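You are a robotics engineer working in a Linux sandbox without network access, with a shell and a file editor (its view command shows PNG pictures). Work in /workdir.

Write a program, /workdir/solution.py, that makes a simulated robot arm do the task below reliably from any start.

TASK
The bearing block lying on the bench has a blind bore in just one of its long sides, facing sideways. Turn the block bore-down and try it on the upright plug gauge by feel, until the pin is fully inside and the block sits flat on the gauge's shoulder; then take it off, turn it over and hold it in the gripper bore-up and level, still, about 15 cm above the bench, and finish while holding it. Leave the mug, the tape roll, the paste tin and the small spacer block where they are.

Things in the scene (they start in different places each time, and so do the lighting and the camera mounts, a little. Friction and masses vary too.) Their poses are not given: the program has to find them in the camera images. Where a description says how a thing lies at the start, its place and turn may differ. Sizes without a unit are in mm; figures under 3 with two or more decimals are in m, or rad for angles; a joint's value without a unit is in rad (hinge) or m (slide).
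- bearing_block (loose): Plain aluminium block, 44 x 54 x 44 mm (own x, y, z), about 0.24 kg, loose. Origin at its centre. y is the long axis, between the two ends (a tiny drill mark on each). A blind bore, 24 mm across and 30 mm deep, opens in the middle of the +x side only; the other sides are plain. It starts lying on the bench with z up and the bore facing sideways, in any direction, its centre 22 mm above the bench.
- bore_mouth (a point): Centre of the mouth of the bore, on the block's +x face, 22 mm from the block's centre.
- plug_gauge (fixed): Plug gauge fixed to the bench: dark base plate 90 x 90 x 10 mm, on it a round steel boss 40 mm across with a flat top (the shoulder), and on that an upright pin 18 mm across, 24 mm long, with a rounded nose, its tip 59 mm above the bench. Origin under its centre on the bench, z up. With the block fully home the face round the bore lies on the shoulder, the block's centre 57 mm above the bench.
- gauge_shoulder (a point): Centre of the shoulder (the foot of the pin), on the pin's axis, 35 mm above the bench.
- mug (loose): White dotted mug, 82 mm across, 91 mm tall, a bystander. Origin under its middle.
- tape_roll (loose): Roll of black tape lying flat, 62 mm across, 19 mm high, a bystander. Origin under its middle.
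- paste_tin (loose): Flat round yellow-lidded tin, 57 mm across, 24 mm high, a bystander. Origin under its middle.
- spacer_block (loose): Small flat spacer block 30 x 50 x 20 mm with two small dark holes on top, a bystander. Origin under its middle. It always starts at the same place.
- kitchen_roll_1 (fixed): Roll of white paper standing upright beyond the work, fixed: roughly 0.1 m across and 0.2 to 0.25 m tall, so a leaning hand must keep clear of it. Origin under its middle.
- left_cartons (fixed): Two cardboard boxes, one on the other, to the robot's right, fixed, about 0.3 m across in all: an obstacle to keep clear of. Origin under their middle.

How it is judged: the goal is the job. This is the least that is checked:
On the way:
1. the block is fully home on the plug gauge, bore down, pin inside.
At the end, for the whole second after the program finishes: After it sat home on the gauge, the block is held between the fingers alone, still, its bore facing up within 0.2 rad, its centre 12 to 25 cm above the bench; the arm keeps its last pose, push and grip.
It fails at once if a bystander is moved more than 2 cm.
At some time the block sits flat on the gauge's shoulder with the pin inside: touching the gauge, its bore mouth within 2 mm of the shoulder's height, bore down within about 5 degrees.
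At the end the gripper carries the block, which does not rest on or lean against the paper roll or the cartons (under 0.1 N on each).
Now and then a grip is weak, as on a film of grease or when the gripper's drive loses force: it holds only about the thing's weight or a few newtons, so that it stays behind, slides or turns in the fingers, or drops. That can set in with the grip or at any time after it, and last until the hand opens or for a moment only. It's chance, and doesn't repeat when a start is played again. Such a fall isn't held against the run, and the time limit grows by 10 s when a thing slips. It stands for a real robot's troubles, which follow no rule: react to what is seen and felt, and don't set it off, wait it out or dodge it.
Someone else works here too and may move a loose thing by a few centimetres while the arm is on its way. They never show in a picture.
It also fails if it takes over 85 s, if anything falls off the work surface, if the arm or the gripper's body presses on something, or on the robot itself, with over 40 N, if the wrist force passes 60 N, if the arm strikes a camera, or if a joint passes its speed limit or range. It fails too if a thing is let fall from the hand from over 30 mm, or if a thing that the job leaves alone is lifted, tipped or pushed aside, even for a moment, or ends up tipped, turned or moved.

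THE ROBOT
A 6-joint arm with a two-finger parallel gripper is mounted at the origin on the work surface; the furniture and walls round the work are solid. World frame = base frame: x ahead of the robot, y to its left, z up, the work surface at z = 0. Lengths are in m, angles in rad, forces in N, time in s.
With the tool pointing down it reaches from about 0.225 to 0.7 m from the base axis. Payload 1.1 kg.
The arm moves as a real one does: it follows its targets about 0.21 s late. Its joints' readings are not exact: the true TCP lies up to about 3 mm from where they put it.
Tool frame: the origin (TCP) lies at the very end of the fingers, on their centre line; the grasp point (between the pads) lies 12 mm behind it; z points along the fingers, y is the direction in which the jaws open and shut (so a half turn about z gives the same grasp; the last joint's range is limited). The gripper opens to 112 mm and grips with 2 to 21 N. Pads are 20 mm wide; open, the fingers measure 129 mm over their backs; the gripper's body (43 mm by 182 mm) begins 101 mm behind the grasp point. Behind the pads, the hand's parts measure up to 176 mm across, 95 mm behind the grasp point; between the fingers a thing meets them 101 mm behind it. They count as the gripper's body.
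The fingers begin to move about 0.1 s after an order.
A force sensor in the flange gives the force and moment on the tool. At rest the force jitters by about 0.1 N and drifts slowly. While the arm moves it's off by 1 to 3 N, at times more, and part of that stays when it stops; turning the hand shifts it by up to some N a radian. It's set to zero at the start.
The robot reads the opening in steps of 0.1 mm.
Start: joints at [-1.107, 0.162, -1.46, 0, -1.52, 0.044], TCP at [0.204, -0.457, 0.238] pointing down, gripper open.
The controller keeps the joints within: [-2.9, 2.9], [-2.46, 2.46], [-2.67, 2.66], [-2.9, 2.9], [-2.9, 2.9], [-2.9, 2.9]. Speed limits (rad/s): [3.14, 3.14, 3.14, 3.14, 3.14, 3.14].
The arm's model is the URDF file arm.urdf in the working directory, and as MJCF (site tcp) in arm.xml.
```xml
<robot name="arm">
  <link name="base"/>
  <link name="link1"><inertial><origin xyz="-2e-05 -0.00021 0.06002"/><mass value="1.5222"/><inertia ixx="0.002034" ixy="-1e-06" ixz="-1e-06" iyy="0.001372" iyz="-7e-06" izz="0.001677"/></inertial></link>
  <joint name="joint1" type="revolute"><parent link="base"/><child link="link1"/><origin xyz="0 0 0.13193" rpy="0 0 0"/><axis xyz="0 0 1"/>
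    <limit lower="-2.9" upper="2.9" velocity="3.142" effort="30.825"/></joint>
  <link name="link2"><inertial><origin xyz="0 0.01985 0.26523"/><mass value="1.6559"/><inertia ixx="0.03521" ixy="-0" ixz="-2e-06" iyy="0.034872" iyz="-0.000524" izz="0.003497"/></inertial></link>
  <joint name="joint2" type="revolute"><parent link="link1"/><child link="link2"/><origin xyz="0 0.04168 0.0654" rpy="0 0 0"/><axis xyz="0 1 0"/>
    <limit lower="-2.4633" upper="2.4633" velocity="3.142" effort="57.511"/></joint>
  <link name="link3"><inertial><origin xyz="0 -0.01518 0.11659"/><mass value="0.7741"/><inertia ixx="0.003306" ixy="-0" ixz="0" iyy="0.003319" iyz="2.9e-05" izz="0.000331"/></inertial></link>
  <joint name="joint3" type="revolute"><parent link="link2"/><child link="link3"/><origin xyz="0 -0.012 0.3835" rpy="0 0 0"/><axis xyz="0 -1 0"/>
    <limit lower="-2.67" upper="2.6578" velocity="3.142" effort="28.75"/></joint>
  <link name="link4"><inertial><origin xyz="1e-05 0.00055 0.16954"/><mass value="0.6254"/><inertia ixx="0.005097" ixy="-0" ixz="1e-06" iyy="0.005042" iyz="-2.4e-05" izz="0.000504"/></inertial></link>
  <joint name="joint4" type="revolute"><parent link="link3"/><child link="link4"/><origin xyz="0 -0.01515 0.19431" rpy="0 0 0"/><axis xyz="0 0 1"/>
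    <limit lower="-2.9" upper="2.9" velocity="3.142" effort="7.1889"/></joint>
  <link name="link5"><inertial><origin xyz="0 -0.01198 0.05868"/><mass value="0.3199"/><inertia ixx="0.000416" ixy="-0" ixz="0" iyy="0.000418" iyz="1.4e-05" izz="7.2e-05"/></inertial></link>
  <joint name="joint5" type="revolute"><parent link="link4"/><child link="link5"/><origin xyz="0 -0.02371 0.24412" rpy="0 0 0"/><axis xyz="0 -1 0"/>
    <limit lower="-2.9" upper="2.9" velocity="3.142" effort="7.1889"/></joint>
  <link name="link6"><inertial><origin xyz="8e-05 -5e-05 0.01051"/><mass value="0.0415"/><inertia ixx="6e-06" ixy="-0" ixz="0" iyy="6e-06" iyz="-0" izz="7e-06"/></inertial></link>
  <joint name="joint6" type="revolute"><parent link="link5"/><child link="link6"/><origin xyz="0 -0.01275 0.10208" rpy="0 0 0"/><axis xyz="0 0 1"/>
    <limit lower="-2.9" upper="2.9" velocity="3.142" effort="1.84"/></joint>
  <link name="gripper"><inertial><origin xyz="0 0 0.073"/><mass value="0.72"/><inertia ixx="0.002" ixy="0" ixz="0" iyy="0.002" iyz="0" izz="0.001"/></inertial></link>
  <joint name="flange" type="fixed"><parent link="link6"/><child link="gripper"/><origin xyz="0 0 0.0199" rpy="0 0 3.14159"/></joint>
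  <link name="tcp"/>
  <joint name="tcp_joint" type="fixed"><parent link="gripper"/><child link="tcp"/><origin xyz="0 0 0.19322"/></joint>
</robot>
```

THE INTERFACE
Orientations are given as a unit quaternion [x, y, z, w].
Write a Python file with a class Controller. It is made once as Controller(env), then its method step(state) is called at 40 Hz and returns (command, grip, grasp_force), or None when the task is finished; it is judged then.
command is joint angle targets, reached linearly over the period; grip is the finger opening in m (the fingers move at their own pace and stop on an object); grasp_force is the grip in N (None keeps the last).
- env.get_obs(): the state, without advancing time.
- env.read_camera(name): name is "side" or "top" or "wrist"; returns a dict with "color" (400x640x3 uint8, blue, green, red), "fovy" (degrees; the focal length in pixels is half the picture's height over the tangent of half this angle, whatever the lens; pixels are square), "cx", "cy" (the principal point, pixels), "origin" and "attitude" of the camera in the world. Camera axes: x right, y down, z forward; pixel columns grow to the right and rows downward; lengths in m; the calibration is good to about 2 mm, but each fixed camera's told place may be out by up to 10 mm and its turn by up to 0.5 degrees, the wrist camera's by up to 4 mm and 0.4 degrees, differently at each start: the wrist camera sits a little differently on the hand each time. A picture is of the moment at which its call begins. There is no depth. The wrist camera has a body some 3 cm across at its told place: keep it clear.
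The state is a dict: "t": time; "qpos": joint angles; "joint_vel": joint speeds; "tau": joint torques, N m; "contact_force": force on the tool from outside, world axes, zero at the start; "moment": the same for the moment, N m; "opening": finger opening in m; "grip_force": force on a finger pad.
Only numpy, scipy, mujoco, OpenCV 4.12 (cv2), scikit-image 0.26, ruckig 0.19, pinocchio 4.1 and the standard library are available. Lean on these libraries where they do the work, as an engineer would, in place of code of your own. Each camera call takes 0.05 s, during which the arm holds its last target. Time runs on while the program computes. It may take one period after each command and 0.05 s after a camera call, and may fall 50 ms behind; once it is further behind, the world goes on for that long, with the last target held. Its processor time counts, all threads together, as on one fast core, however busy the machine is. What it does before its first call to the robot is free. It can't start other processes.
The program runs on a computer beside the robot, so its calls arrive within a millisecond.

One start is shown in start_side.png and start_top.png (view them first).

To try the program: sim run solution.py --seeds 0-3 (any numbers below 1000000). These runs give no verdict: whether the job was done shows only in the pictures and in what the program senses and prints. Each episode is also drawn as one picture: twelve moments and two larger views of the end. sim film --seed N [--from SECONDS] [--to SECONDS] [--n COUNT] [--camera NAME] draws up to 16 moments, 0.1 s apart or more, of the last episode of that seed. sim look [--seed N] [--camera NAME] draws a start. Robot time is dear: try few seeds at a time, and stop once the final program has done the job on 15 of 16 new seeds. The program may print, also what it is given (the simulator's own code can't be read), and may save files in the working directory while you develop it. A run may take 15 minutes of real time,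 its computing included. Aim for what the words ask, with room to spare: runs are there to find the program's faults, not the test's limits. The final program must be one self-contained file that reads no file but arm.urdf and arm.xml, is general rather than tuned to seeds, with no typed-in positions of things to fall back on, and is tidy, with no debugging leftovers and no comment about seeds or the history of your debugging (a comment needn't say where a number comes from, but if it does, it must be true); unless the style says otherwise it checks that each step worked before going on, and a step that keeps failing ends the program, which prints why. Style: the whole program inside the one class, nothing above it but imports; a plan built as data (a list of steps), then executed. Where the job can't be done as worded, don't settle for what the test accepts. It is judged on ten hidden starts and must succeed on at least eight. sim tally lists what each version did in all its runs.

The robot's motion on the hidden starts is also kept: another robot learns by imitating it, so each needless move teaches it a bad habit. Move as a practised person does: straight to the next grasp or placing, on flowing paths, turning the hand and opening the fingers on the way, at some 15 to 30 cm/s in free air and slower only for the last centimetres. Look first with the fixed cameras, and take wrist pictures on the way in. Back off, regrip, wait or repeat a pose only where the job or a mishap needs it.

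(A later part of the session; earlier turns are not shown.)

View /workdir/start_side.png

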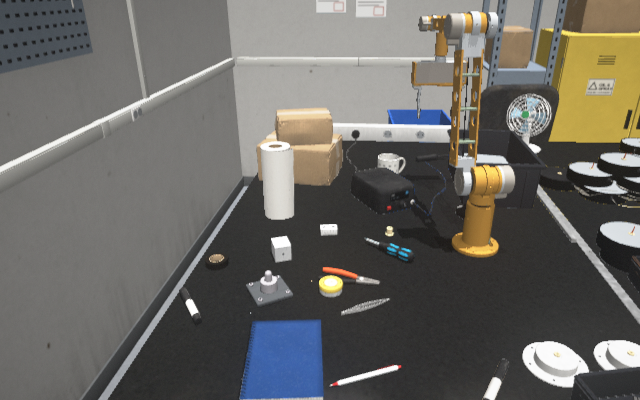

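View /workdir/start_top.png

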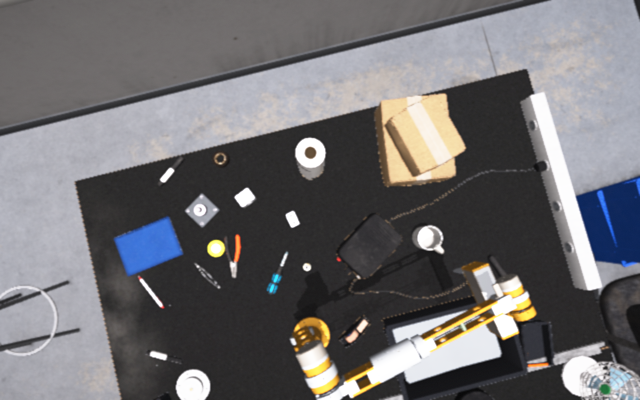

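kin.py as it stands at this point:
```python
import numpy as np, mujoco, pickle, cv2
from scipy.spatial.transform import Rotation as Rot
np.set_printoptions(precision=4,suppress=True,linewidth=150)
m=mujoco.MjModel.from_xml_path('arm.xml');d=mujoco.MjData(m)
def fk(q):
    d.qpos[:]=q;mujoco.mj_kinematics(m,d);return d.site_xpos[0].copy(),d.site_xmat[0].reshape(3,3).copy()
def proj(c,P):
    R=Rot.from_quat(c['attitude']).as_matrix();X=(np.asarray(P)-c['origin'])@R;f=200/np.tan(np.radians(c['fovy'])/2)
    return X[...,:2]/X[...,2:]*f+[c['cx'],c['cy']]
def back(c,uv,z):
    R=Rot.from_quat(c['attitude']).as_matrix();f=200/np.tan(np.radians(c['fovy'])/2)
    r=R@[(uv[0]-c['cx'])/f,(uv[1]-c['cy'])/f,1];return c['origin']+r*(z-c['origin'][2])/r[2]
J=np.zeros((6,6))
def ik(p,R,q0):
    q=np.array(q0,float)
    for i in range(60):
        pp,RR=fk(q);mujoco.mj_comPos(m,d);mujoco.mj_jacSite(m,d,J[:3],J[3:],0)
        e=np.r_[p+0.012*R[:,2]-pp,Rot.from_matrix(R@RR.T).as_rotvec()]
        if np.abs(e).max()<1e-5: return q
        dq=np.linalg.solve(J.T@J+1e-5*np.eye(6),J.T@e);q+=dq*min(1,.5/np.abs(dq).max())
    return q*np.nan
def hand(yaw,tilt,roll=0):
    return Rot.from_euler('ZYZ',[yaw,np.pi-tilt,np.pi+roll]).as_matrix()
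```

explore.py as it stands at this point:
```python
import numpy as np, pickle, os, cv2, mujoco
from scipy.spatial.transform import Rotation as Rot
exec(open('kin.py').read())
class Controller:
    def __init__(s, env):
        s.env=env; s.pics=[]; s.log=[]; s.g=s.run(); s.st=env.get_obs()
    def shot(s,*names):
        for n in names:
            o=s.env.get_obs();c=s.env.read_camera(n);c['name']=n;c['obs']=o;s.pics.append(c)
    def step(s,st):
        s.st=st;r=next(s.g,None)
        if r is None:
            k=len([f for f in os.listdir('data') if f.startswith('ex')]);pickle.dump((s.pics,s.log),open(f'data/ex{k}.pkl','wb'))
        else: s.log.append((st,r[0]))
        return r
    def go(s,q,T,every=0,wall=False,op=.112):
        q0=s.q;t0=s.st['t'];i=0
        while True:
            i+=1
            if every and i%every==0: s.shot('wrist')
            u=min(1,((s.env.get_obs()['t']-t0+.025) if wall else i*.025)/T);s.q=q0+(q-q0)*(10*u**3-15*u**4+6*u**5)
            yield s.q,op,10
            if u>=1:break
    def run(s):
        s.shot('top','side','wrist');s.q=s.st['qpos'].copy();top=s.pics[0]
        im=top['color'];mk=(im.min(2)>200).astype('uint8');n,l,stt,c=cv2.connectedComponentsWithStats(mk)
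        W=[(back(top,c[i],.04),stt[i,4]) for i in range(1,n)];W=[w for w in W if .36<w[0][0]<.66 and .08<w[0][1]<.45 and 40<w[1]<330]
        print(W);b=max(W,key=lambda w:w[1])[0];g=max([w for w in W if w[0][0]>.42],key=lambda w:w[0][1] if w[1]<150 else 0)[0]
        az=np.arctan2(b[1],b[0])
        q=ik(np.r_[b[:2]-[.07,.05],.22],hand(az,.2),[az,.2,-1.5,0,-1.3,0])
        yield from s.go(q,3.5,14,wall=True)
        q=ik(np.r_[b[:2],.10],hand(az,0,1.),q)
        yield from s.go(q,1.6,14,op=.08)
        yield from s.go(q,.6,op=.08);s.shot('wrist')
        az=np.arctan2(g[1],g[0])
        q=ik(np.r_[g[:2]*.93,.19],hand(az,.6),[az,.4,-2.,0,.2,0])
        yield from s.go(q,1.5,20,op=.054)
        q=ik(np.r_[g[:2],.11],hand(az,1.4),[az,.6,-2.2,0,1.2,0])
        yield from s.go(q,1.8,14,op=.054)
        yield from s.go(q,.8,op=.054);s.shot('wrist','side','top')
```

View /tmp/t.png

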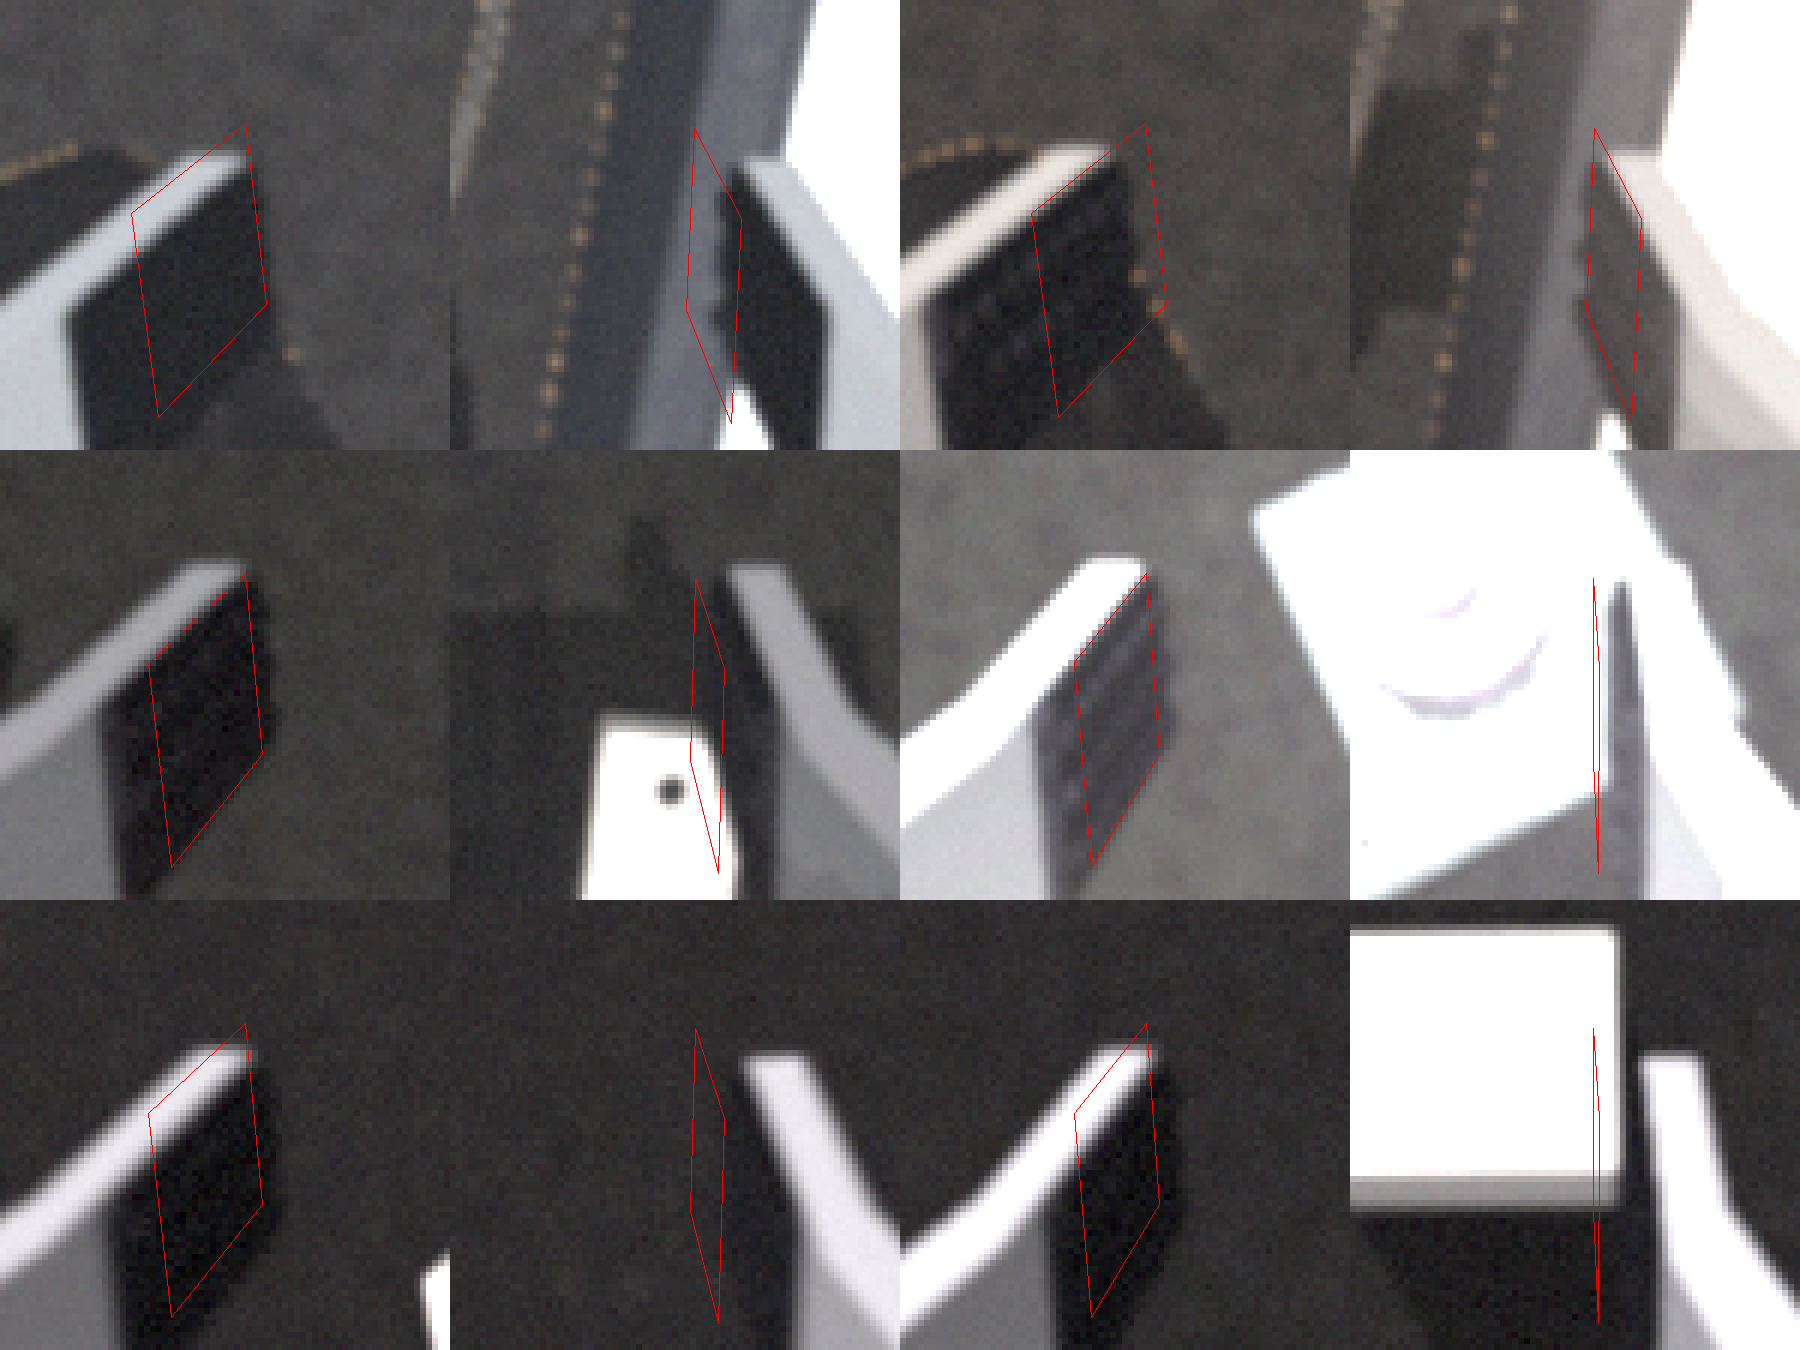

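```bash
cd /workdir; mkdir -p parts; cat > parts/1_head.py <<'E'
import itertools
from collections import Counter, deque
from types import SimpleNamespace

import cv2
import mujoco
import numpy as np
import ruckig
from scipy.ndimage import map_coordinates
from scipy.spatial.transform import Rotation


class Controller:
    """Tries the bearing block on the plug gauge, then holds it bore-up.

    The block is gripped by its ends from almost straight above, with the wrist camera on
    the side away from the bore. Swinging the hand up to almost level puts the bore down,
    and half a turn about the fingers puts it up, so one grip serves the whole job. Where
    that grip is out of reach, the block is first laid down afresh.

    A pose is a pair (position, rotation matrix). The hand's pose is that of its grasp point.
    """

    PERIOD = 0.025
    LAG = 0.21
    UP = np.array([0.0, 0.0, 1.0])
    JOINT_LIMIT = np.array([2.87, 2.43, 2.63, 2.87, 2.87, 2.87])
    GRASP_DEPTH = 0.012
    FULL_OPENING = 0.112
    FINGER_ROOM = 0.013
    GRIP_FORCE = 21.0

    BLOCK = np.array([0.022, 0.027, 0.022])  # half sizes
    BORE_RADIUS = 0.012
    PLATE = np.array([0.045, 0.045, 0.005])  # half sizes
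    BOSS_RADIUS, SHOULDER_Z = 0.020, 0.035
    PIN_RADIUS, PIN_TIP_Z = 0.009, 0.059
    ROLL_RADIUS, ROLL_HEIGHT = 0.054, 0.23
    HOME_Z, HOVER_Z, CARRY_Z, SHOW_Z = 0.057, 0.105, 0.115, 0.157

    class Mishap(Exception):
        """A step's check has failed; the message says what was seen or felt."""

E
cat > parts/3_vision.py <<'E'
    # ------------------------------------------------------------------ pictures

    def picture(self, name):
        """Take a picture; for the wrist camera, add the hand's pose and the pixels it hides."""
        opening = self.env.get_obs()["opening"]
        shot = self.env.read_camera(name)
        view = SimpleNamespace(
            color=shot["color"], origin=np.array(shot["origin"]),
            gray=cv2.cvtColor(shot["color"], cv2.COLOR_BGR2GRAY).astype(np.float32),
            R=Rotation.from_quat(shot["attitude"]).as_matrix(),
            focal=len(shot["color"]) / 2 / np.tan(np.radians(shot["fovy"]) / 2),
            centre=np.array([shot["cx"], shot["cy"]]))
        view.hidden = np.zeros(view.gray.shape, np.uint8)
        if name == "wrist":
            view.hand = self.compose((view.origin, view.R), self.invert(self.mount))
            view.origin = view.origin + view.hand[1] @ self.mount_error
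            view.opening = opening
            for part in self.hand_shapes(opening):
                self.paint(view.hidden, self.project(view, self.transform(view.hand, part)), 1)
        return view

    def hand_shapes(self, opening):
        """Convex point sets, in the hand's frame, that cover the hand as its camera sees it."""
        shapes = [self.corners([0.024, 0.095, 0.005]) - [0, 0, 0.104]]
        for side in (-1, 1):
            sections = [[[x, side * (opening / 2 + y), z] for x in (-half, half) for y in span]
                        for z, half, span in ((0.013, 0.011, (-0.001, 0.009)),
                                              (-0.025, 0.012, (-0.001, 0.011)),
                                              (-0.092, 0.020, (-0.001, 0.020)))]
            shapes += [np.vstack(sections[:2]), np.vstack(sections[1:]),
                       self.corners([0.020, 0.035, 0.006]) + [0, side * (opening / 2 + 0.034), -0.096]]
        return shapes

    @staticmethod
    def project(view, points):
        local = (points - view.origin) @ view.R
        return local[..., :2] / np.maximum(local[..., 2:], 0.01) * view.focal + view.centre

    @staticmethod
    def unproject(view, pixels, height):
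        """The points at a given height that are seen at these pixels."""
        flat = (np.asarray(pixels, float) - view.centre) / view.focal
        rays = np.concatenate([flat, np.ones_like(flat[..., :1])], -1) @ view.R.T
        return view.origin + rays * (height - view.origin[2]) / rays[..., 2:]

    @staticmethod
    def paint(image, pixels, value):
        hull = cv2.convexHull(np.round(pixels * 16).astype(np.int32))
        cv2.fillConvexPoly(image, hull, value, shift=4)

    def in_sight(self, view, points):
        """Which of the points are in the picture and not behind the hand."""
        u, v = np.round(self.project(view, points)).astype(int).T
        rows, columns = view.hidden.shape
        inside = (u > 3) & (u < columns - 4) & (v > 3) & (v < rows - 4)
        return inside & (view.hidden[v.clip(0, rows - 1), u.clip(0, columns - 1)] == 0)

    def search(self, view, poses, shapes, radius):
        """Correlate a sketch of a thing with the picture within `radius` of each pose.

        `shapes(pose)` gives the sketch as (convex point set, brightness) pairs. The poses
        share one place. Returns the best correlation and the pose moved to where it was met.
        """
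        anchor = self.project(view, poses[0][0])
        per_metre = view.focal / max((poses[0][0] - view.origin) @ view.R[:, 2], 0.05)
        zoom = min(1.0, 450 / per_metre)
        sketches = [[((self.project(view, points) - anchor) * zoom, level)
                     for points, level in shapes(pose)] for pose in poses]
        half = int(min(max(np.abs(px).max() for sketch in sketches for px, _ in sketch), 60)) + 3
        reach = int(radius * per_metre * zoom) + 1
        size = 2 * (half + reach) + 1
        warp = np.c_[np.eye(2) * zoom, half + reach - anchor * zoom]
        bench = float(np.percentile(view.gray[::8, ::8], 15))
        scene = np.where(view.hidden, np.float32(bench + 20), view.gray)
        scene = cv2.warpAffine(cv2.GaussianBlur(scene, (0, 0), 0.4 / zoom), warp, (size, size),
                               borderValue=bench)
        scene = np.sqrt(scene) + self.dither[:size, :size]
        best = (-1.0, poses[0])
        for (place, turn), sketch in zip(poses, sketches):
            template = np.zeros((3 * (2 * half + 1),) * 2, np.float32)
            for pixels, level in sketch:
                self.paint(template, (pixels + half) * 3 + 1, level)
            template = cv2.resize(template, None, fx=1 / 3, fy=1 / 3, interpolation=cv2.INTER_AREA)
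            near = cv2.dilate(template, np.ones((7, 7))) > 0
            x, y, w, h = cv2.boundingRect(near.astype(np.uint8))
            scores = cv2.matchTemplate(scene, template[y:y + h, x:x + w], cv2.TM_CCOEFF_NORMED)
            _, score, _, spot = cv2.minMaxLoc(scores[y:y + 2 * reach + 1, x:x + 2 * reach + 1])
            if score > best[0]:
                pixel = anchor + (np.array(spot) - reach) / zoom
                best = (score, (self.unproject(view, pixel, place[2]), turn))
        return best

    def fit_edges(self, view, outline, place, unknowns, reaches, image=None, signed=True, masked=True):
        """Fit the pose `place(x)` so that an outline falls on the picture's edges.

        `outline(pose)` gives rows of (point, direction along the edge, point on its bright
        side) in the thing's frame. Each pass looks for edges within one of `reaches` pixels.
        Returns x and the share of the outline that lies on an edge.
        """
        image = view.gray if image is None else image
        x = np.zeros(unknowns)
        for reach in reaches:
            pose = place(x)
            points, along, inner = np.moveaxis(outline(pose), 1, 0)
            pixels, ahead, bright = (self.project(view, self.transform(pose, p))
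                                     for p in (points, points + 1e-3 * along, inner))
            normal = (ahead - pixels) @ [[0, 1], [-1, 0]]
            normal /= np.linalg.norm(normal, axis=1, keepdims=True) + 1e-9
            normal *= np.sign(np.sum(normal * (pixels - bright), 1, keepdims=True))
            steps = np.arange(-reach - 1.5, reach + 1.6, 0.5)
            probes = pixels[:, None] + steps[:, None] * normal[:, None]
            profile = map_coordinates(image, probes[..., ::-1].transpose(2, 0, 1), order=1, mode="nearest")
            fall = profile[:, :-4] - profile[:, 4:]
            fall = fall if signed else np.abs(fall)
            peak = fall[:, 1:-1].argmax(1) + 1
            before, top, after = (fall[np.arange(len(peak)), peak + k] for k in (-1, 0, 1))
            fraction = (after - before) / np.maximum(4 * top - 2 * before - 2 * after, 1e-6)
            offset = steps[peak + 2] + 0.5 * fraction.clip(-1, 1)
            found = (top > 10) & (top >= np.maximum(before, after))
            if masked:
                found &= self.in_sight(view, self.transform(pose, points))
            moved = [self.project(view, self.transform(place(x + dx), points)) - pixels
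                     for dx in 1e-4 * np.eye(unknowns)]
            slope = np.sum(np.array(moved) * normal, 2).T / 1e-4
            change = np.zeros(unknowns)
            for scale in (reach, reach / 2, reach / 3, reach / 4):
                weight = found / (1 + ((offset - slope @ change) / scale) ** 2) ** 2
                change = np.linalg.solve(slope.T * weight @ slope + 2e4 * np.eye(unknowns),
                                         slope.T * weight @ offset)
            x += change
        return x, np.mean(found & (np.abs(offset - slope @ change) < 1.0))

    @staticmethod
    def edge(start, end, inner, count):
        """Outline rows for one straight edge."""
        start, end = np.array(start), np.array(end)
        rows = np.empty((count, 3, 3))
        rows[:, 0] = start + np.linspace(0.12, 0.88, count)[:, None] * (end - start)
        rows[:, 1], rows[:, 2] = (end - start) / np.linalg.norm(end - start), inner
        return rows

    def block_outline(self, view, pose, creases=False):
        """The block's silhouette from the camera and, if asked for, the edges inside it."""
        eye = (view.origin - pose[0]) @ pose[1]
        rows = []
        for axis, signs in itertools.product(range(3), itertools.product((-1, 1), repeat=2)):
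            middle = np.insert(signs, axis, 0) * self.BLOCK
            faces_seen = np.sum(np.sign(middle) * eye > self.BLOCK)
            if faces_seen == 1 or (creases and faces_seen == 2):
                half = np.eye(3)[axis] * self.BLOCK
                rows.append(self.edge(middle - half, middle + half, np.zeros(3), 10))
        return np.concatenate(rows)

    def block_sketch(self, pose):
        points = self.transform(pose, self.corners(self.BLOCK))
        return [(points, 0.7), (points[np.argsort(points[:, 2])[4:]], 1.0)]

    def gauge_outline(self):
        """The rims of the base plate's top and of the shoulder."""
        square = np.array([[1, 1, 2], [-1, 1, 2], [-1, -1, 2], [1, -1, 2]]) * self.PLATE
        rows = [self.edge(square[k - 1], square[k], square.mean(0), 9) for k in range(4)]
        rim = self.circle(self.BOSS_RADIUS, self.SHOULDER_Z)
        rows += [self.edge(rim[k - 1], rim[k], rim.mean(0), 2) for k in range(len(rim))]
        return np.concatenate(rows)

    def gauge_sketch(self, pose):
        shoulder = self.circle(self.BOSS_RADIUS, self.SHOULDER_Z)
        shapes = [(self.corners(self.PLATE * [1, 1, 0]) + 2 * self.PLATE * self.UP, 0.5), (shoulder, 1.0),
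                  (np.r_[self.circle(self.PIN_RADIUS, self.SHOULDER_Z),
                         self.circle(self.PIN_RADIUS, self.PIN_TIP_Z - 0.004)], 0.8)]
        return [(self.transform(pose, points), level) for points, level in shapes]

    def roll_sketch(self, pose):
        return [(pose[0] + self.circle(self.ROLL_RADIUS, 0), 1.0), (pose[0] + self.circle(0.018, 0), 0.3)]

    def slide(self, pose, x):
        """A pose moved over the bench: x holds the shift and the turn times 50 mm."""
        return pose[0] + [x[0], x[1], 0], self.turn(self.UP * x[2] / 0.05) @ pose[1]

    def spun(self, pose, angles):
        return [(pose[0], self.turn(self.UP * angle) @ pose[1]) for angle in angles]

    def locate_block(self, view, guesses, radius):
        """The standing block's pose near the guesses, and the share of its outline found."""
        _, rough = self.search(view, guesses, self.block_sketch, radius)
        bench = np.percentile(view.gray[::8, ::8], 15)
        x, share = self.fit_edges(view, lambda pose: self.block_outline(view, pose),
                                  lambda x: self.slide(rough, x), 3, (4, 2, 2),
                                  image=np.minimum(view.gray, 1.5 * bench + 70))
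        return self.slide(rough, x), share

    def locate_gauge(self, view, guesses, radius):
        """The gauge's pose near the guesses, and the share of its outline found."""
        _, rough = self.search(view, guesses, self.gauge_sketch, radius)
        x, share = self.fit_edges(view, lambda pose: self.gauge_rims,
                                  lambda x: self.slide(rough, x), 3, (4, 2, 2))
        return self.slide(rough, x), share

    def calibrate_mount(self, view):
        """Correct the wrist camera's told place by where the fingertips appear."""
        rows = []
        for side in (-1, 1):
            strip = np.array([[0.010, side * (view.opening / 2 + y), z] for y, z in
                              ((0.002, -0.020), (0.002, 0.012), (0.007, 0.012), (0.008, -0.020))])
            rows += [self.edge(strip[k], strip[k + 1], strip.mean(0), 6) for k in range(3)]
        rows = np.concatenate(rows)
        place, turn = view.hand
        fits = [(self.fit_edges(view, lambda pose: rows, lambda x: (place + turn @ (start + x), turn),
                                3, (6, 3, 2), masked=False), start)
                for start in np.outer((-0.003, 0.003), (1, 0, 0))]
        (x, share), start = max(fits, key=lambda fit: fit[0][1])
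        if share > max(0.8, self.mount_share) and np.linalg.norm(self.mount_error - start - x) < 0.009:
            self.mount_error, self.mount_share = self.mount_error - start - x, share
            view.origin = view.origin - turn @ (start + x)

    def face_evidence(self, view, pose):
        """Log odds, from one picture, that each long side (+x, +z, -x, -z) holds the bore.

        A plain side is even all over; the bore shows as shading within its mouth.
        """
        evidence = np.zeros(4)
        for k in range(4):
            place, turn = pose[0], pose[1] @ self.turn([0, -k * np.pi / 2, 0])
            middle, normal = place + turn[:, 0] * self.BLOCK[0], turn[:, 0]
            sight = view.origin - middle
            if sight @ normal < 0.22 * np.linalg.norm(sight):
                continue
            face, mouth = np.zeros((2, *view.gray.shape), np.uint8)
            self.paint(face, self.project(view, self.transform((middle, turn), self.corners(
                self.BLOCK * [0, 0.92, 0.9]))), 1)
            self.paint(mouth, self.project(view, self.transform((middle, turn), np.roll(
                self.circle(self.BORE_RADIUS, 0), 1, axis=1))), 1)
            cross = cv2.getStructuringElement(cv2.MORPH_CROSS, (3, 3))
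            face = cv2.erode(face, cross, iterations=1) > view.hidden
            inside, around = view.gray[face & (mouth > 0)], view.gray[face & (mouth == 0)]
            if len(inside) < max(12, 0.7 * mouth.sum()) or len(around) < 12:
                continue
            level = np.median(around)
            uneven = np.percentile(np.abs(around - level), 70)
            shading = np.percentile(np.abs(inside - level), 70)
            evidence[k] = 0
            self.dbg.append((k, round(float(sight @ normal / np.linalg.norm(sight)),2), len(inside), len(around), float(level), round(float(uneven),1), round(float(shading),1)))
        return evidence

    # ------------------------------------------------------------------ geometry

    @staticmethod
    def turn(vector):
        return cv2.Rodrigues(np.asarray(vector, float))[0]

    @staticmethod
    def angle(first, second):
        """The angle between two rotations."""
        return np.arccos(np.clip((np.sum(first * second) - 1) / 2, -1, 1))

    @staticmethod
    def transform(pose, points):
        return pose[0] + points @ pose[1].T

    @staticmethod
    def compose(outer, inner):
        return outer[0] + outer[1] @ inner[0], outer[1] @ inner[1]

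    @staticmethod
    def invert(pose):
        return -pose[0] @ pose[1], pose[1].T

    @staticmethod
    def corners(half):
        return np.array(list(itertools.product((-1, 1), repeat=3))) * half

    @staticmethod
    def circle(radius, height):
        angles = np.linspace(0, 2 * np.pi, 20, endpoint=False)
        return np.c_[radius * np.cos(angles), radius * np.sin(angles), np.full(20, height)]
E
cat > vt.py <<'E'
from kin import *
import time
exec(open('parts/1_head.py').read()+open('parts/3_vision.py').read())
class Env:
    def get_obs(s): return s.c.get('obs',{'opening':.1})
    def read_camera(s,n): return s.c
def make():
    C=Controller.__new__(Controller);C.env=Env();C.dbg=[]
    C.dither=np.indices((900,900)).sum(0).astype('float32')%2*.3;C.mount_error=np.zeros(3);C.mount_share=0;C.gauge_rims=C.gauge_outline()
    D=pickle.load(open('data/start0.pkl','rb'));p,R=fk(D['obs']['qpos']);w=D['wrist']
    C.mount=C.compose(C.invert((p-.012*R[:,2],R)),(w['origin'],Rot.from_quat(w['attitude']).as_matrix()))
    return C
def pic(C,c,n): C.env.c=c;return C.picture(n)
def draw(C,v,pose,rows,z=1,im=None):
    im=cv2.resize(v.color,None,fx=z,fy=z) if im is None else im
    for u in C.project(v,C.transform(pose,rows[:,0])): cv2.circle(im,tuple(((u+.5)*z-.5).round().astype(int).tolist()),1,(0,0,255),-1)
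    return im
E
python - <<'E'
from vt import *
C=make();D=pickle.load(open('data/start0.pkl','rb'));I=np.eye(3);T=[]
for i in range(12):
    t=time.time()
    top=pic(C,dict(D['top'],color=cv2.imread(f'pics/look_{i+2}.png')),'top');side=pic(C,dict(D['side'],color=cv2.imread(f'pics/look_{i+14}.png')),'side')
    mid=np.array([.45,0,0])
    sb,b=C.search(top,C.spun((mid+[0,0,.022],I),np.arange(12)*np.pi/12),C.block_sketch,.5)
    sg,g=C.search(top,C.spun((mid,I),np.arange(6)*np.pi/12),C.gauge_sketch,.5)
    sr,r=C.search(top,[(mid+[0,0,.23],I)],C.roll_sketch,.4)
    b,shb=C.locate_block(top,C.spun(b,np.arange(12)*np.pi/12),.01);g,shg=C.locate_gauge(top,[g],.015)
    b2,sh2=C.locate_block(side,C.spun(b,[-.1,0,.1]),.07)
    C.dbg=[];C.face_evidence(side,b2)
    print(i+3,np.round([sb,sg,sr,shb,shg,sh2],2),b[0][:2],g[0][:2],r[0][:2],round(C.angle(b[1],b2[1]),2),C.dbg,round(time.time()-t,3))
    im=draw(C,side,b2,C.block_outline(side,b2),8);u=(C.project(side,b2[0])*8).astype(int);T.append(im[u[1]-160:u[1]+160,u[0]-160:u[0]+160])
cv2.imwrite('/tmp/t.png',np.vstack([np.hstack(T[i:i+4]) for i in (0,4,8)]))
T=[]
for k in (0,1):
    C=make();P,L=pickle.load(open(f'data/ex{k}.pkl','rb'));top=pic(C,P[0],'top')
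    sb,b=C.search(top,C.spun((mid+[0,0,.022],I),np.arange(12)*np.pi/12),C.block_sketch,.5);sg,g=C.search(top,C.spun((mid,I),np.arange(6)*np.pi/12),C.gauge_sketch,.5)
    b,shb=C.locate_block(top,C.spun(b,np.arange(12)*np.pi/12),.01);g,shg=C.locate_gauge(top,[g],.015);print('top',b[0],g[0])
    for i in range(2,22):
        C.mount_share=0;t=time.time();v=pic(C,P[i],'wrist');C.calibrate_mount(v);t1=time.time()
        b2,sb=C.locate_block(v,C.spun(b,[-.3,0,.3]),.05);t2=time.time();g2,sg=C.locate_gauge(v,[g],.03);C.dbg=[];C.face_evidence(v,b2)
        print(i,round(v.opening,3),C.mount_error*1e3,round(C.mount_share,2),'B',b2[0][:2],round(np.arctan2(b2[1][1,0],b2[1][0,0]),3),round(sb,2),'G',g2[0][:2],round(sg,2),np.round([t1-t,t2-t1,time.time()-t2],3))
        if i in (8,14,18):
            im=draw(C,v,b2,C.block_outline(v,b2));draw(C,v,g2,C.gauge_rims,im=im);cv2.drawContours(im,cv2.findContours(v.hidden,0,1)[0],-1,(0,255,0));T.append(im)
cv2.imwrite('/tmp/w.png',np.vstack([np.hstack(T[:3]),np.hstack(T[3:])]))
E
```

View /tmp/t.png

View /tmp/w.png

```text
3 [0.92 0.92 0.8  0.65 0.96 0.42] [0.4043 0.113 ] [0.5081 0.4332] [0.6184 0.0183] 0.42 [(0, 0.87, 65, 124, 53.0, 92.6, 4.0), (1, 0.47, 38, 52, 253.0, 4.7, 2.0)] 0.06
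4 [0.91 0.95 0.81 0.83 1.   0.38] [0.3759 0.0983] [0.5031 0.4037] [0.5968 0.0336] 0.1 [(0, 0.86, 66, 132, 55.0, 3.7, 2.0), (1, 0.49, 42, 63, 251.0, 25.0, 4.0)] 0.056
5 [0.9  0.92 0.78 0.78 0.96 0.57] [0.3791 0.1116] [0.4984 0.4355] [0.6122 0.0245] 0.04 [(0, 0.87, 60, 128, 63.0, 76.9, 4.3), (1, 0.47, 39, 58, 255.0, 0.0, 0.0)] 0.055
6 [0.93 0.9  0.78 0.67 0.99 0.73] [0.5158 0.1129] [0.4449 0.3986] [0.6215 0.0245] 0.03 [(0, 0.67, 47, 81, 197.0, 2.0, 21.0), (1, 0.44, 32, 42, 255.0, 0.0, 0.0)] 0.057
7 [0.92 0.85 0.83 0.55 1.   0.47] [0.4028 0.1312] [0.5784 0.4618] [0.6276 0.0428] 0.14 [(0, 0.86, 65, 135, 64.0, 30.8, 2.0), (1, 0.48, 38, 64, 255.0, 3.1, 0.0)] 0.057
8 [0.91 0.91 0.78 0.63 1.   0.93] [0.4436 0.226 ] [0.4585 0.3939] [0.6122 0.0306] 0.24 [(0, 0.72, 55, 107, 223.0, 2.0, 32.8), (1, 0.48, 40, 65, 255.0, 0.0, 0.0)] 0.055
9 [0.91 0.95 0.78 0.8  0.97 0.42] [0.3964 0.1037] [0.4526 0.3291] [0.6184 0.0061] 0.1 [(0, 0.86, 63, 124, 69.0, 53.1, 4.0), (1, 0.48, 39, 62, 255.0, 1.0, 0.0)] 0.057
10 [0.91 0.91 0.78 0.63 1.   1.  ] [0.4787 0.2422] [0.5717 0.4255] [0.6153 0.0428] 0.26 [(1, 0.48, 38, 71, 252.0, 1.0, 1.0), (2, 0.41, 36, 57, 184.0, 2.0, 15.0)] 0.054
11 [0.91 0.91 0.8  0.8  0.99 0.53] [0.3562 0.1395] [0.4073 0.384 ] [0.5999 0.0183] 0.09 [(0, 0.85, 66, 136, 63.0, 48.5, 2.0), (1, 0.49, 42, 67, 251.0, 12.2, 3.0)] 0.055
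12 [0.91 0.93 0.78 0.8  0.99 0.37] [0.3803 0.1319] [0.5318 0.454 ] [0.6122 0.0245] 0.05 [(0, 0.86, 68, 129, 60.0, 20.2, 3.0), (1, 0.49, 42, 72, 255.0, 3.7, 0.0)] 0.055
13 [0.92 0.96 0.81 0.65 0.99 0.83] [0.4381 0.085 ] [0.4897 0.3879] [0.6276 0.0214] 0.01 [(0, 0.86, 66, 139, 194.0, 2.0, 2.0), (1, 0.49, 41, 62, 255.0, 0.0, 0.0)] 0.054
14 [0.92 0.95 0.8  0.78 0.99 1.  ] [0.3399 0.1461] [0.5719 0.3728] [0.603  0.0275] 0.41 [(0, 0.83, 61, 105, 169.0, 1.0, 1.0), (1, 0.46, 34, 49, 252.0, 0.0, 0.0)] 0.055
top [0.3807 0.08   0.022 ] [0.5171 0.3772 0.    ]
2 0.112 [ 0.0759 -1.6466 -3.7695] 0.81 B [0.4265 0.0312] 1.819 0.0 G [0.5515 0.3462] 0.0 [0.002 0.005 0.004]
3 0.112 [ 0.0714 -1.6365 -3.7802] 0.83 B [0.411  0.0245] 1.819 0.0 G [0.5517 0.3465] 0.0 [0.002 0.004 0.004]
4 0.112 [ 0.0748 -1.6165 -3.6822] 0.97 B [0.3927 0.016 ] 1.819 0.0 G [0.5518 0.3497] 0.0 [0.002 0.005 0.004]
5 0.112 [ 0.1281 -1.6673 -4.3295] 0.94 B [0.3727 0.0631] 2.119 0.0 G [0.5568 0.3605] 0.0 [0.002 0.004 0.004]
6 0.112 [ 0.1008 -1.6379 -3.993 ] 0.97 B [0.3538 0.144 ] 2.119 0.0 G [0.5507 0.365 ] 0.0 [0.004 0.005 0.003]
7 0.112 [ 0.1043 -1.5581 -3.9374] 0.97 B [0.3955 0.055 ] 2.06 0.15 G [0.5546 0.3929] 0.0 [0.002 0.004 0.004]
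8 0.112 [ 0.0457 -1.6385 -4.2131] 0.97 B [0.3949 0.0657] 2.283 0.12 G [0.5102 0.3617] 0.16 [0.003 0.004 0.004]
9 0.112 [ 0.0485 -1.6376 -4.0055] 0.97 B [0.3962 0.0728] 1.377 0.1 G [0.5184 0.3754] 0.76 [0.003 0.004 0.004]
10 0.112 [ 0.1192 -1.6993 -4.2849] 0.94 B [0.395  0.0775] 2.244 0.1 G [0.5188 0.376 ] 0.84 [0.003 0.004 0.004]
11 0.087 [-0.0652 -1.6518 -3.5418] 0.94 B [0.3984 0.0688] 1.771 0.42 G [0.5188 0.3755] 0.88 [0.002 0.004 0.004]
12 0.08 [-0.146  -1.5774 -3.4971] 0.97 B [0.404  0.0797] 1.769 0.03 G [0.5192 0.3751] 0.87 [0.003 0.004 0.003]
13 0.08 [-0.1917 -1.618  -3.2765] 1.0 B [0.4072 0.0674] 2.011 0.08 G [0.52   0.3742] 0.7 [0.002 0.004 0.004]
14 0.08 [-0.209  -1.671  -3.1348] 1.0 B [0.4081 0.0797] 1.825 0.13 G [0.5452 0.3593] 0.11 [0.003 0.004 0.004]
15 0.08 [-0.1766 -1.6743 -3.2105] 1.0 B [0.4107 0.0786] 1.84 0.12 G [0.5501 0.375 ] 0.01 [0.002 0.004 0.004]
16 0.054 [-0.5036 -1.7576 -2.1039] 1.0 B [0.411  0.0807] 1.821 0.12 G [0.5459 0.3573] 0.11 [0.002 0.004 0.003]
17 0.054 [-0.5036 -1.7576 -2.1039] 0 B [0.4215 0.0355] 1.519 0.0 G [0.521  0.3754] 0.58 [0.002 0.004 0.003]
18 0.054 [-0.769  -1.8402 -2.0485] 0.94 B [0.4011 0.1185] 2.119 0.0 G [0.5213 0.3753] 0.63 [0.002 0.004 0.003]
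19 0.054 [-0.735  -1.8181 -2.144 ] 0.97 B [0.3862 0.1383] 1.519 0.0 G [0.5216 0.3753] 0.62 [0.002 0.004 0.004]
20 0.054 [-0.5676 -1.7144 -2.8349] 0.92 B [0.4    0.0932] 2.119 0.0 G [0.5208 0.375 ] 0.36 [0.002 0.005 0.004]
21 0.054 [-0.5676 -1.7144 -2.8349] 0 B [0.3685 0.1137] 1.819 0.0 G [0.5229 0.3899] 0.07 [0.002 0.008 0.004]
top [0.5335 0.1286 0.022 ] [0.399  0.3701 0.    ]
2 0.112 [ 3.9612 -2.5407 -2.2898] 0.81 B [0.4976 0.0435] -0.174 0.0 G [0.4336 0.3381] 0.0 [0.002 0.004 0.003]
3 0.112 [ 3.9612 -2.5407 -2.2898] 0 B [0.4981 0.0436] 0.126 0.0 G [0.4337 0.3384] 0.0 [0.002 0.004 0.004]
4 0.112 [ 3.9233 -2.6468 -2.3963] 0.94 B [0.4955 0.077 ] -0.174 0.0 G [0.4356 0.3421] 0.0 [0.002 0.004 0.003]
5 0.112 [ 3.9335 -2.6397 -2.2391] 0.97 B [0.4688 0.1486] -0.174 0.0 G [0.4386 0.3508] 0.0 [0.002 0.003 0.003]
6 0.112 [ 3.8647 -2.5048 -2.2852] 0.94 B [0.5251 0.0787] -0.18 0.03 G [0.4419 0.3664] 0.0 [0.002 0.004 0.004]
7 0.112 [ 3.7365 -2.4265 -2.3463] 0.97 B [0.5427 0.136 ] 0.25 0.62 G [0.4385 0.38  ] 0.0 [0.003 0.004 0.005]
8 0.112 [ 3.6786 -2.4641 -1.8894] 0.94 B [0.5443 0.1354] 0.232 0.6 G [0.4166 0.3615] 0.11 [0.002 0.004 0.004]
9 0.112 [ 3.6804 -2.4936 -2.1533] 0.94 B [0.5455 0.1344] 0.237 0.7 G [0.4095 0.3667] 0.59 [0.002 0.004 0.004]
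10 0.112 [ 3.6626 -2.4898 -1.9076] 0.97 B [0.546  0.1329] 0.221 0.8 G [0.4105 0.3666] 0.67 [0.002 0.003 0.004]
11 0.087 [ 2.7969 -2.8068  0.083 ] 0.92 B [0.5456 0.1315] 0.221 0.9 G [0.4114 0.365 ] 0.64 [0.002 0.003 0.004]
12 0.08 [ 3.5019 -2.5981 -1.7321] 0.94 B [0.5449 0.1316] 0.215 0.72 G [0.4132 0.3666] 0.7 [0.002 0.003 0.003]
13 0.08 [ 3.5299 -2.5556 -1.877 ] 0.94 B [0.5465 0.1311] 0.156 0.72 G [0.3652 0.3495] 0.0 [0.003 0.004 0.003]
14 0.08 [ 3.701  -2.5863 -2.4109] 0.94 B [0.5464 0.1309] 0.174 0.6 G [0.4435 0.3681] 0.0 [0.002 0.004 0.003]
15 0.08 [ 3.6164 -2.7516 -1.6485] 0.94 B [0.5457 0.131 ] 0.211 0.58 G [0.4166 0.397 ] 0.0 [0.002 0.004 0.003]
16 0.054 [ 3.2554 -2.7606 -0.752 ] 0.94 B [0.5458 0.1312] 0.19 0.67 G [0.4125 0.401 ] 0.0 [0.002 0.004 0.004]
17 0.054 [ 3.0769 -2.7452 -0.5549] 0.97 B [0.5458 0.1318] 0.179 0.65 G [0.4311 0.3945] 0.0 [0.002 0.004 0.004]
18 0.054 [ 3.0731 -2.8101 -0.638 ] 0.97 B [0.5454 0.1308] 0.126 0.6 G [0.4107 0.365 ] 0.41 [0.002 0.003 0.004]
19 0.054 [ 3.0522 -2.8222 -0.5618] 0.97 B [0.546  0.1313] 0.237 0.67 G [0.4117 0.3655] 0.47 [0.003 0.004 0.004]
20 0.054 [ 3.043  -2.8293 -0.519 ] 0.97 B [0.5482 0.133 ] 0.215 0.47 G [0.414  0.3636] 0.17 [0.003 0.004 0.004]
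21 0.054 [ 3.053  -2.8307 -0.7115] 0.97 B [0.5471 0.1324] 0.213 0.2 G [0.4272 0.3635] 0.0 [0.002 0.004 0.004]
```

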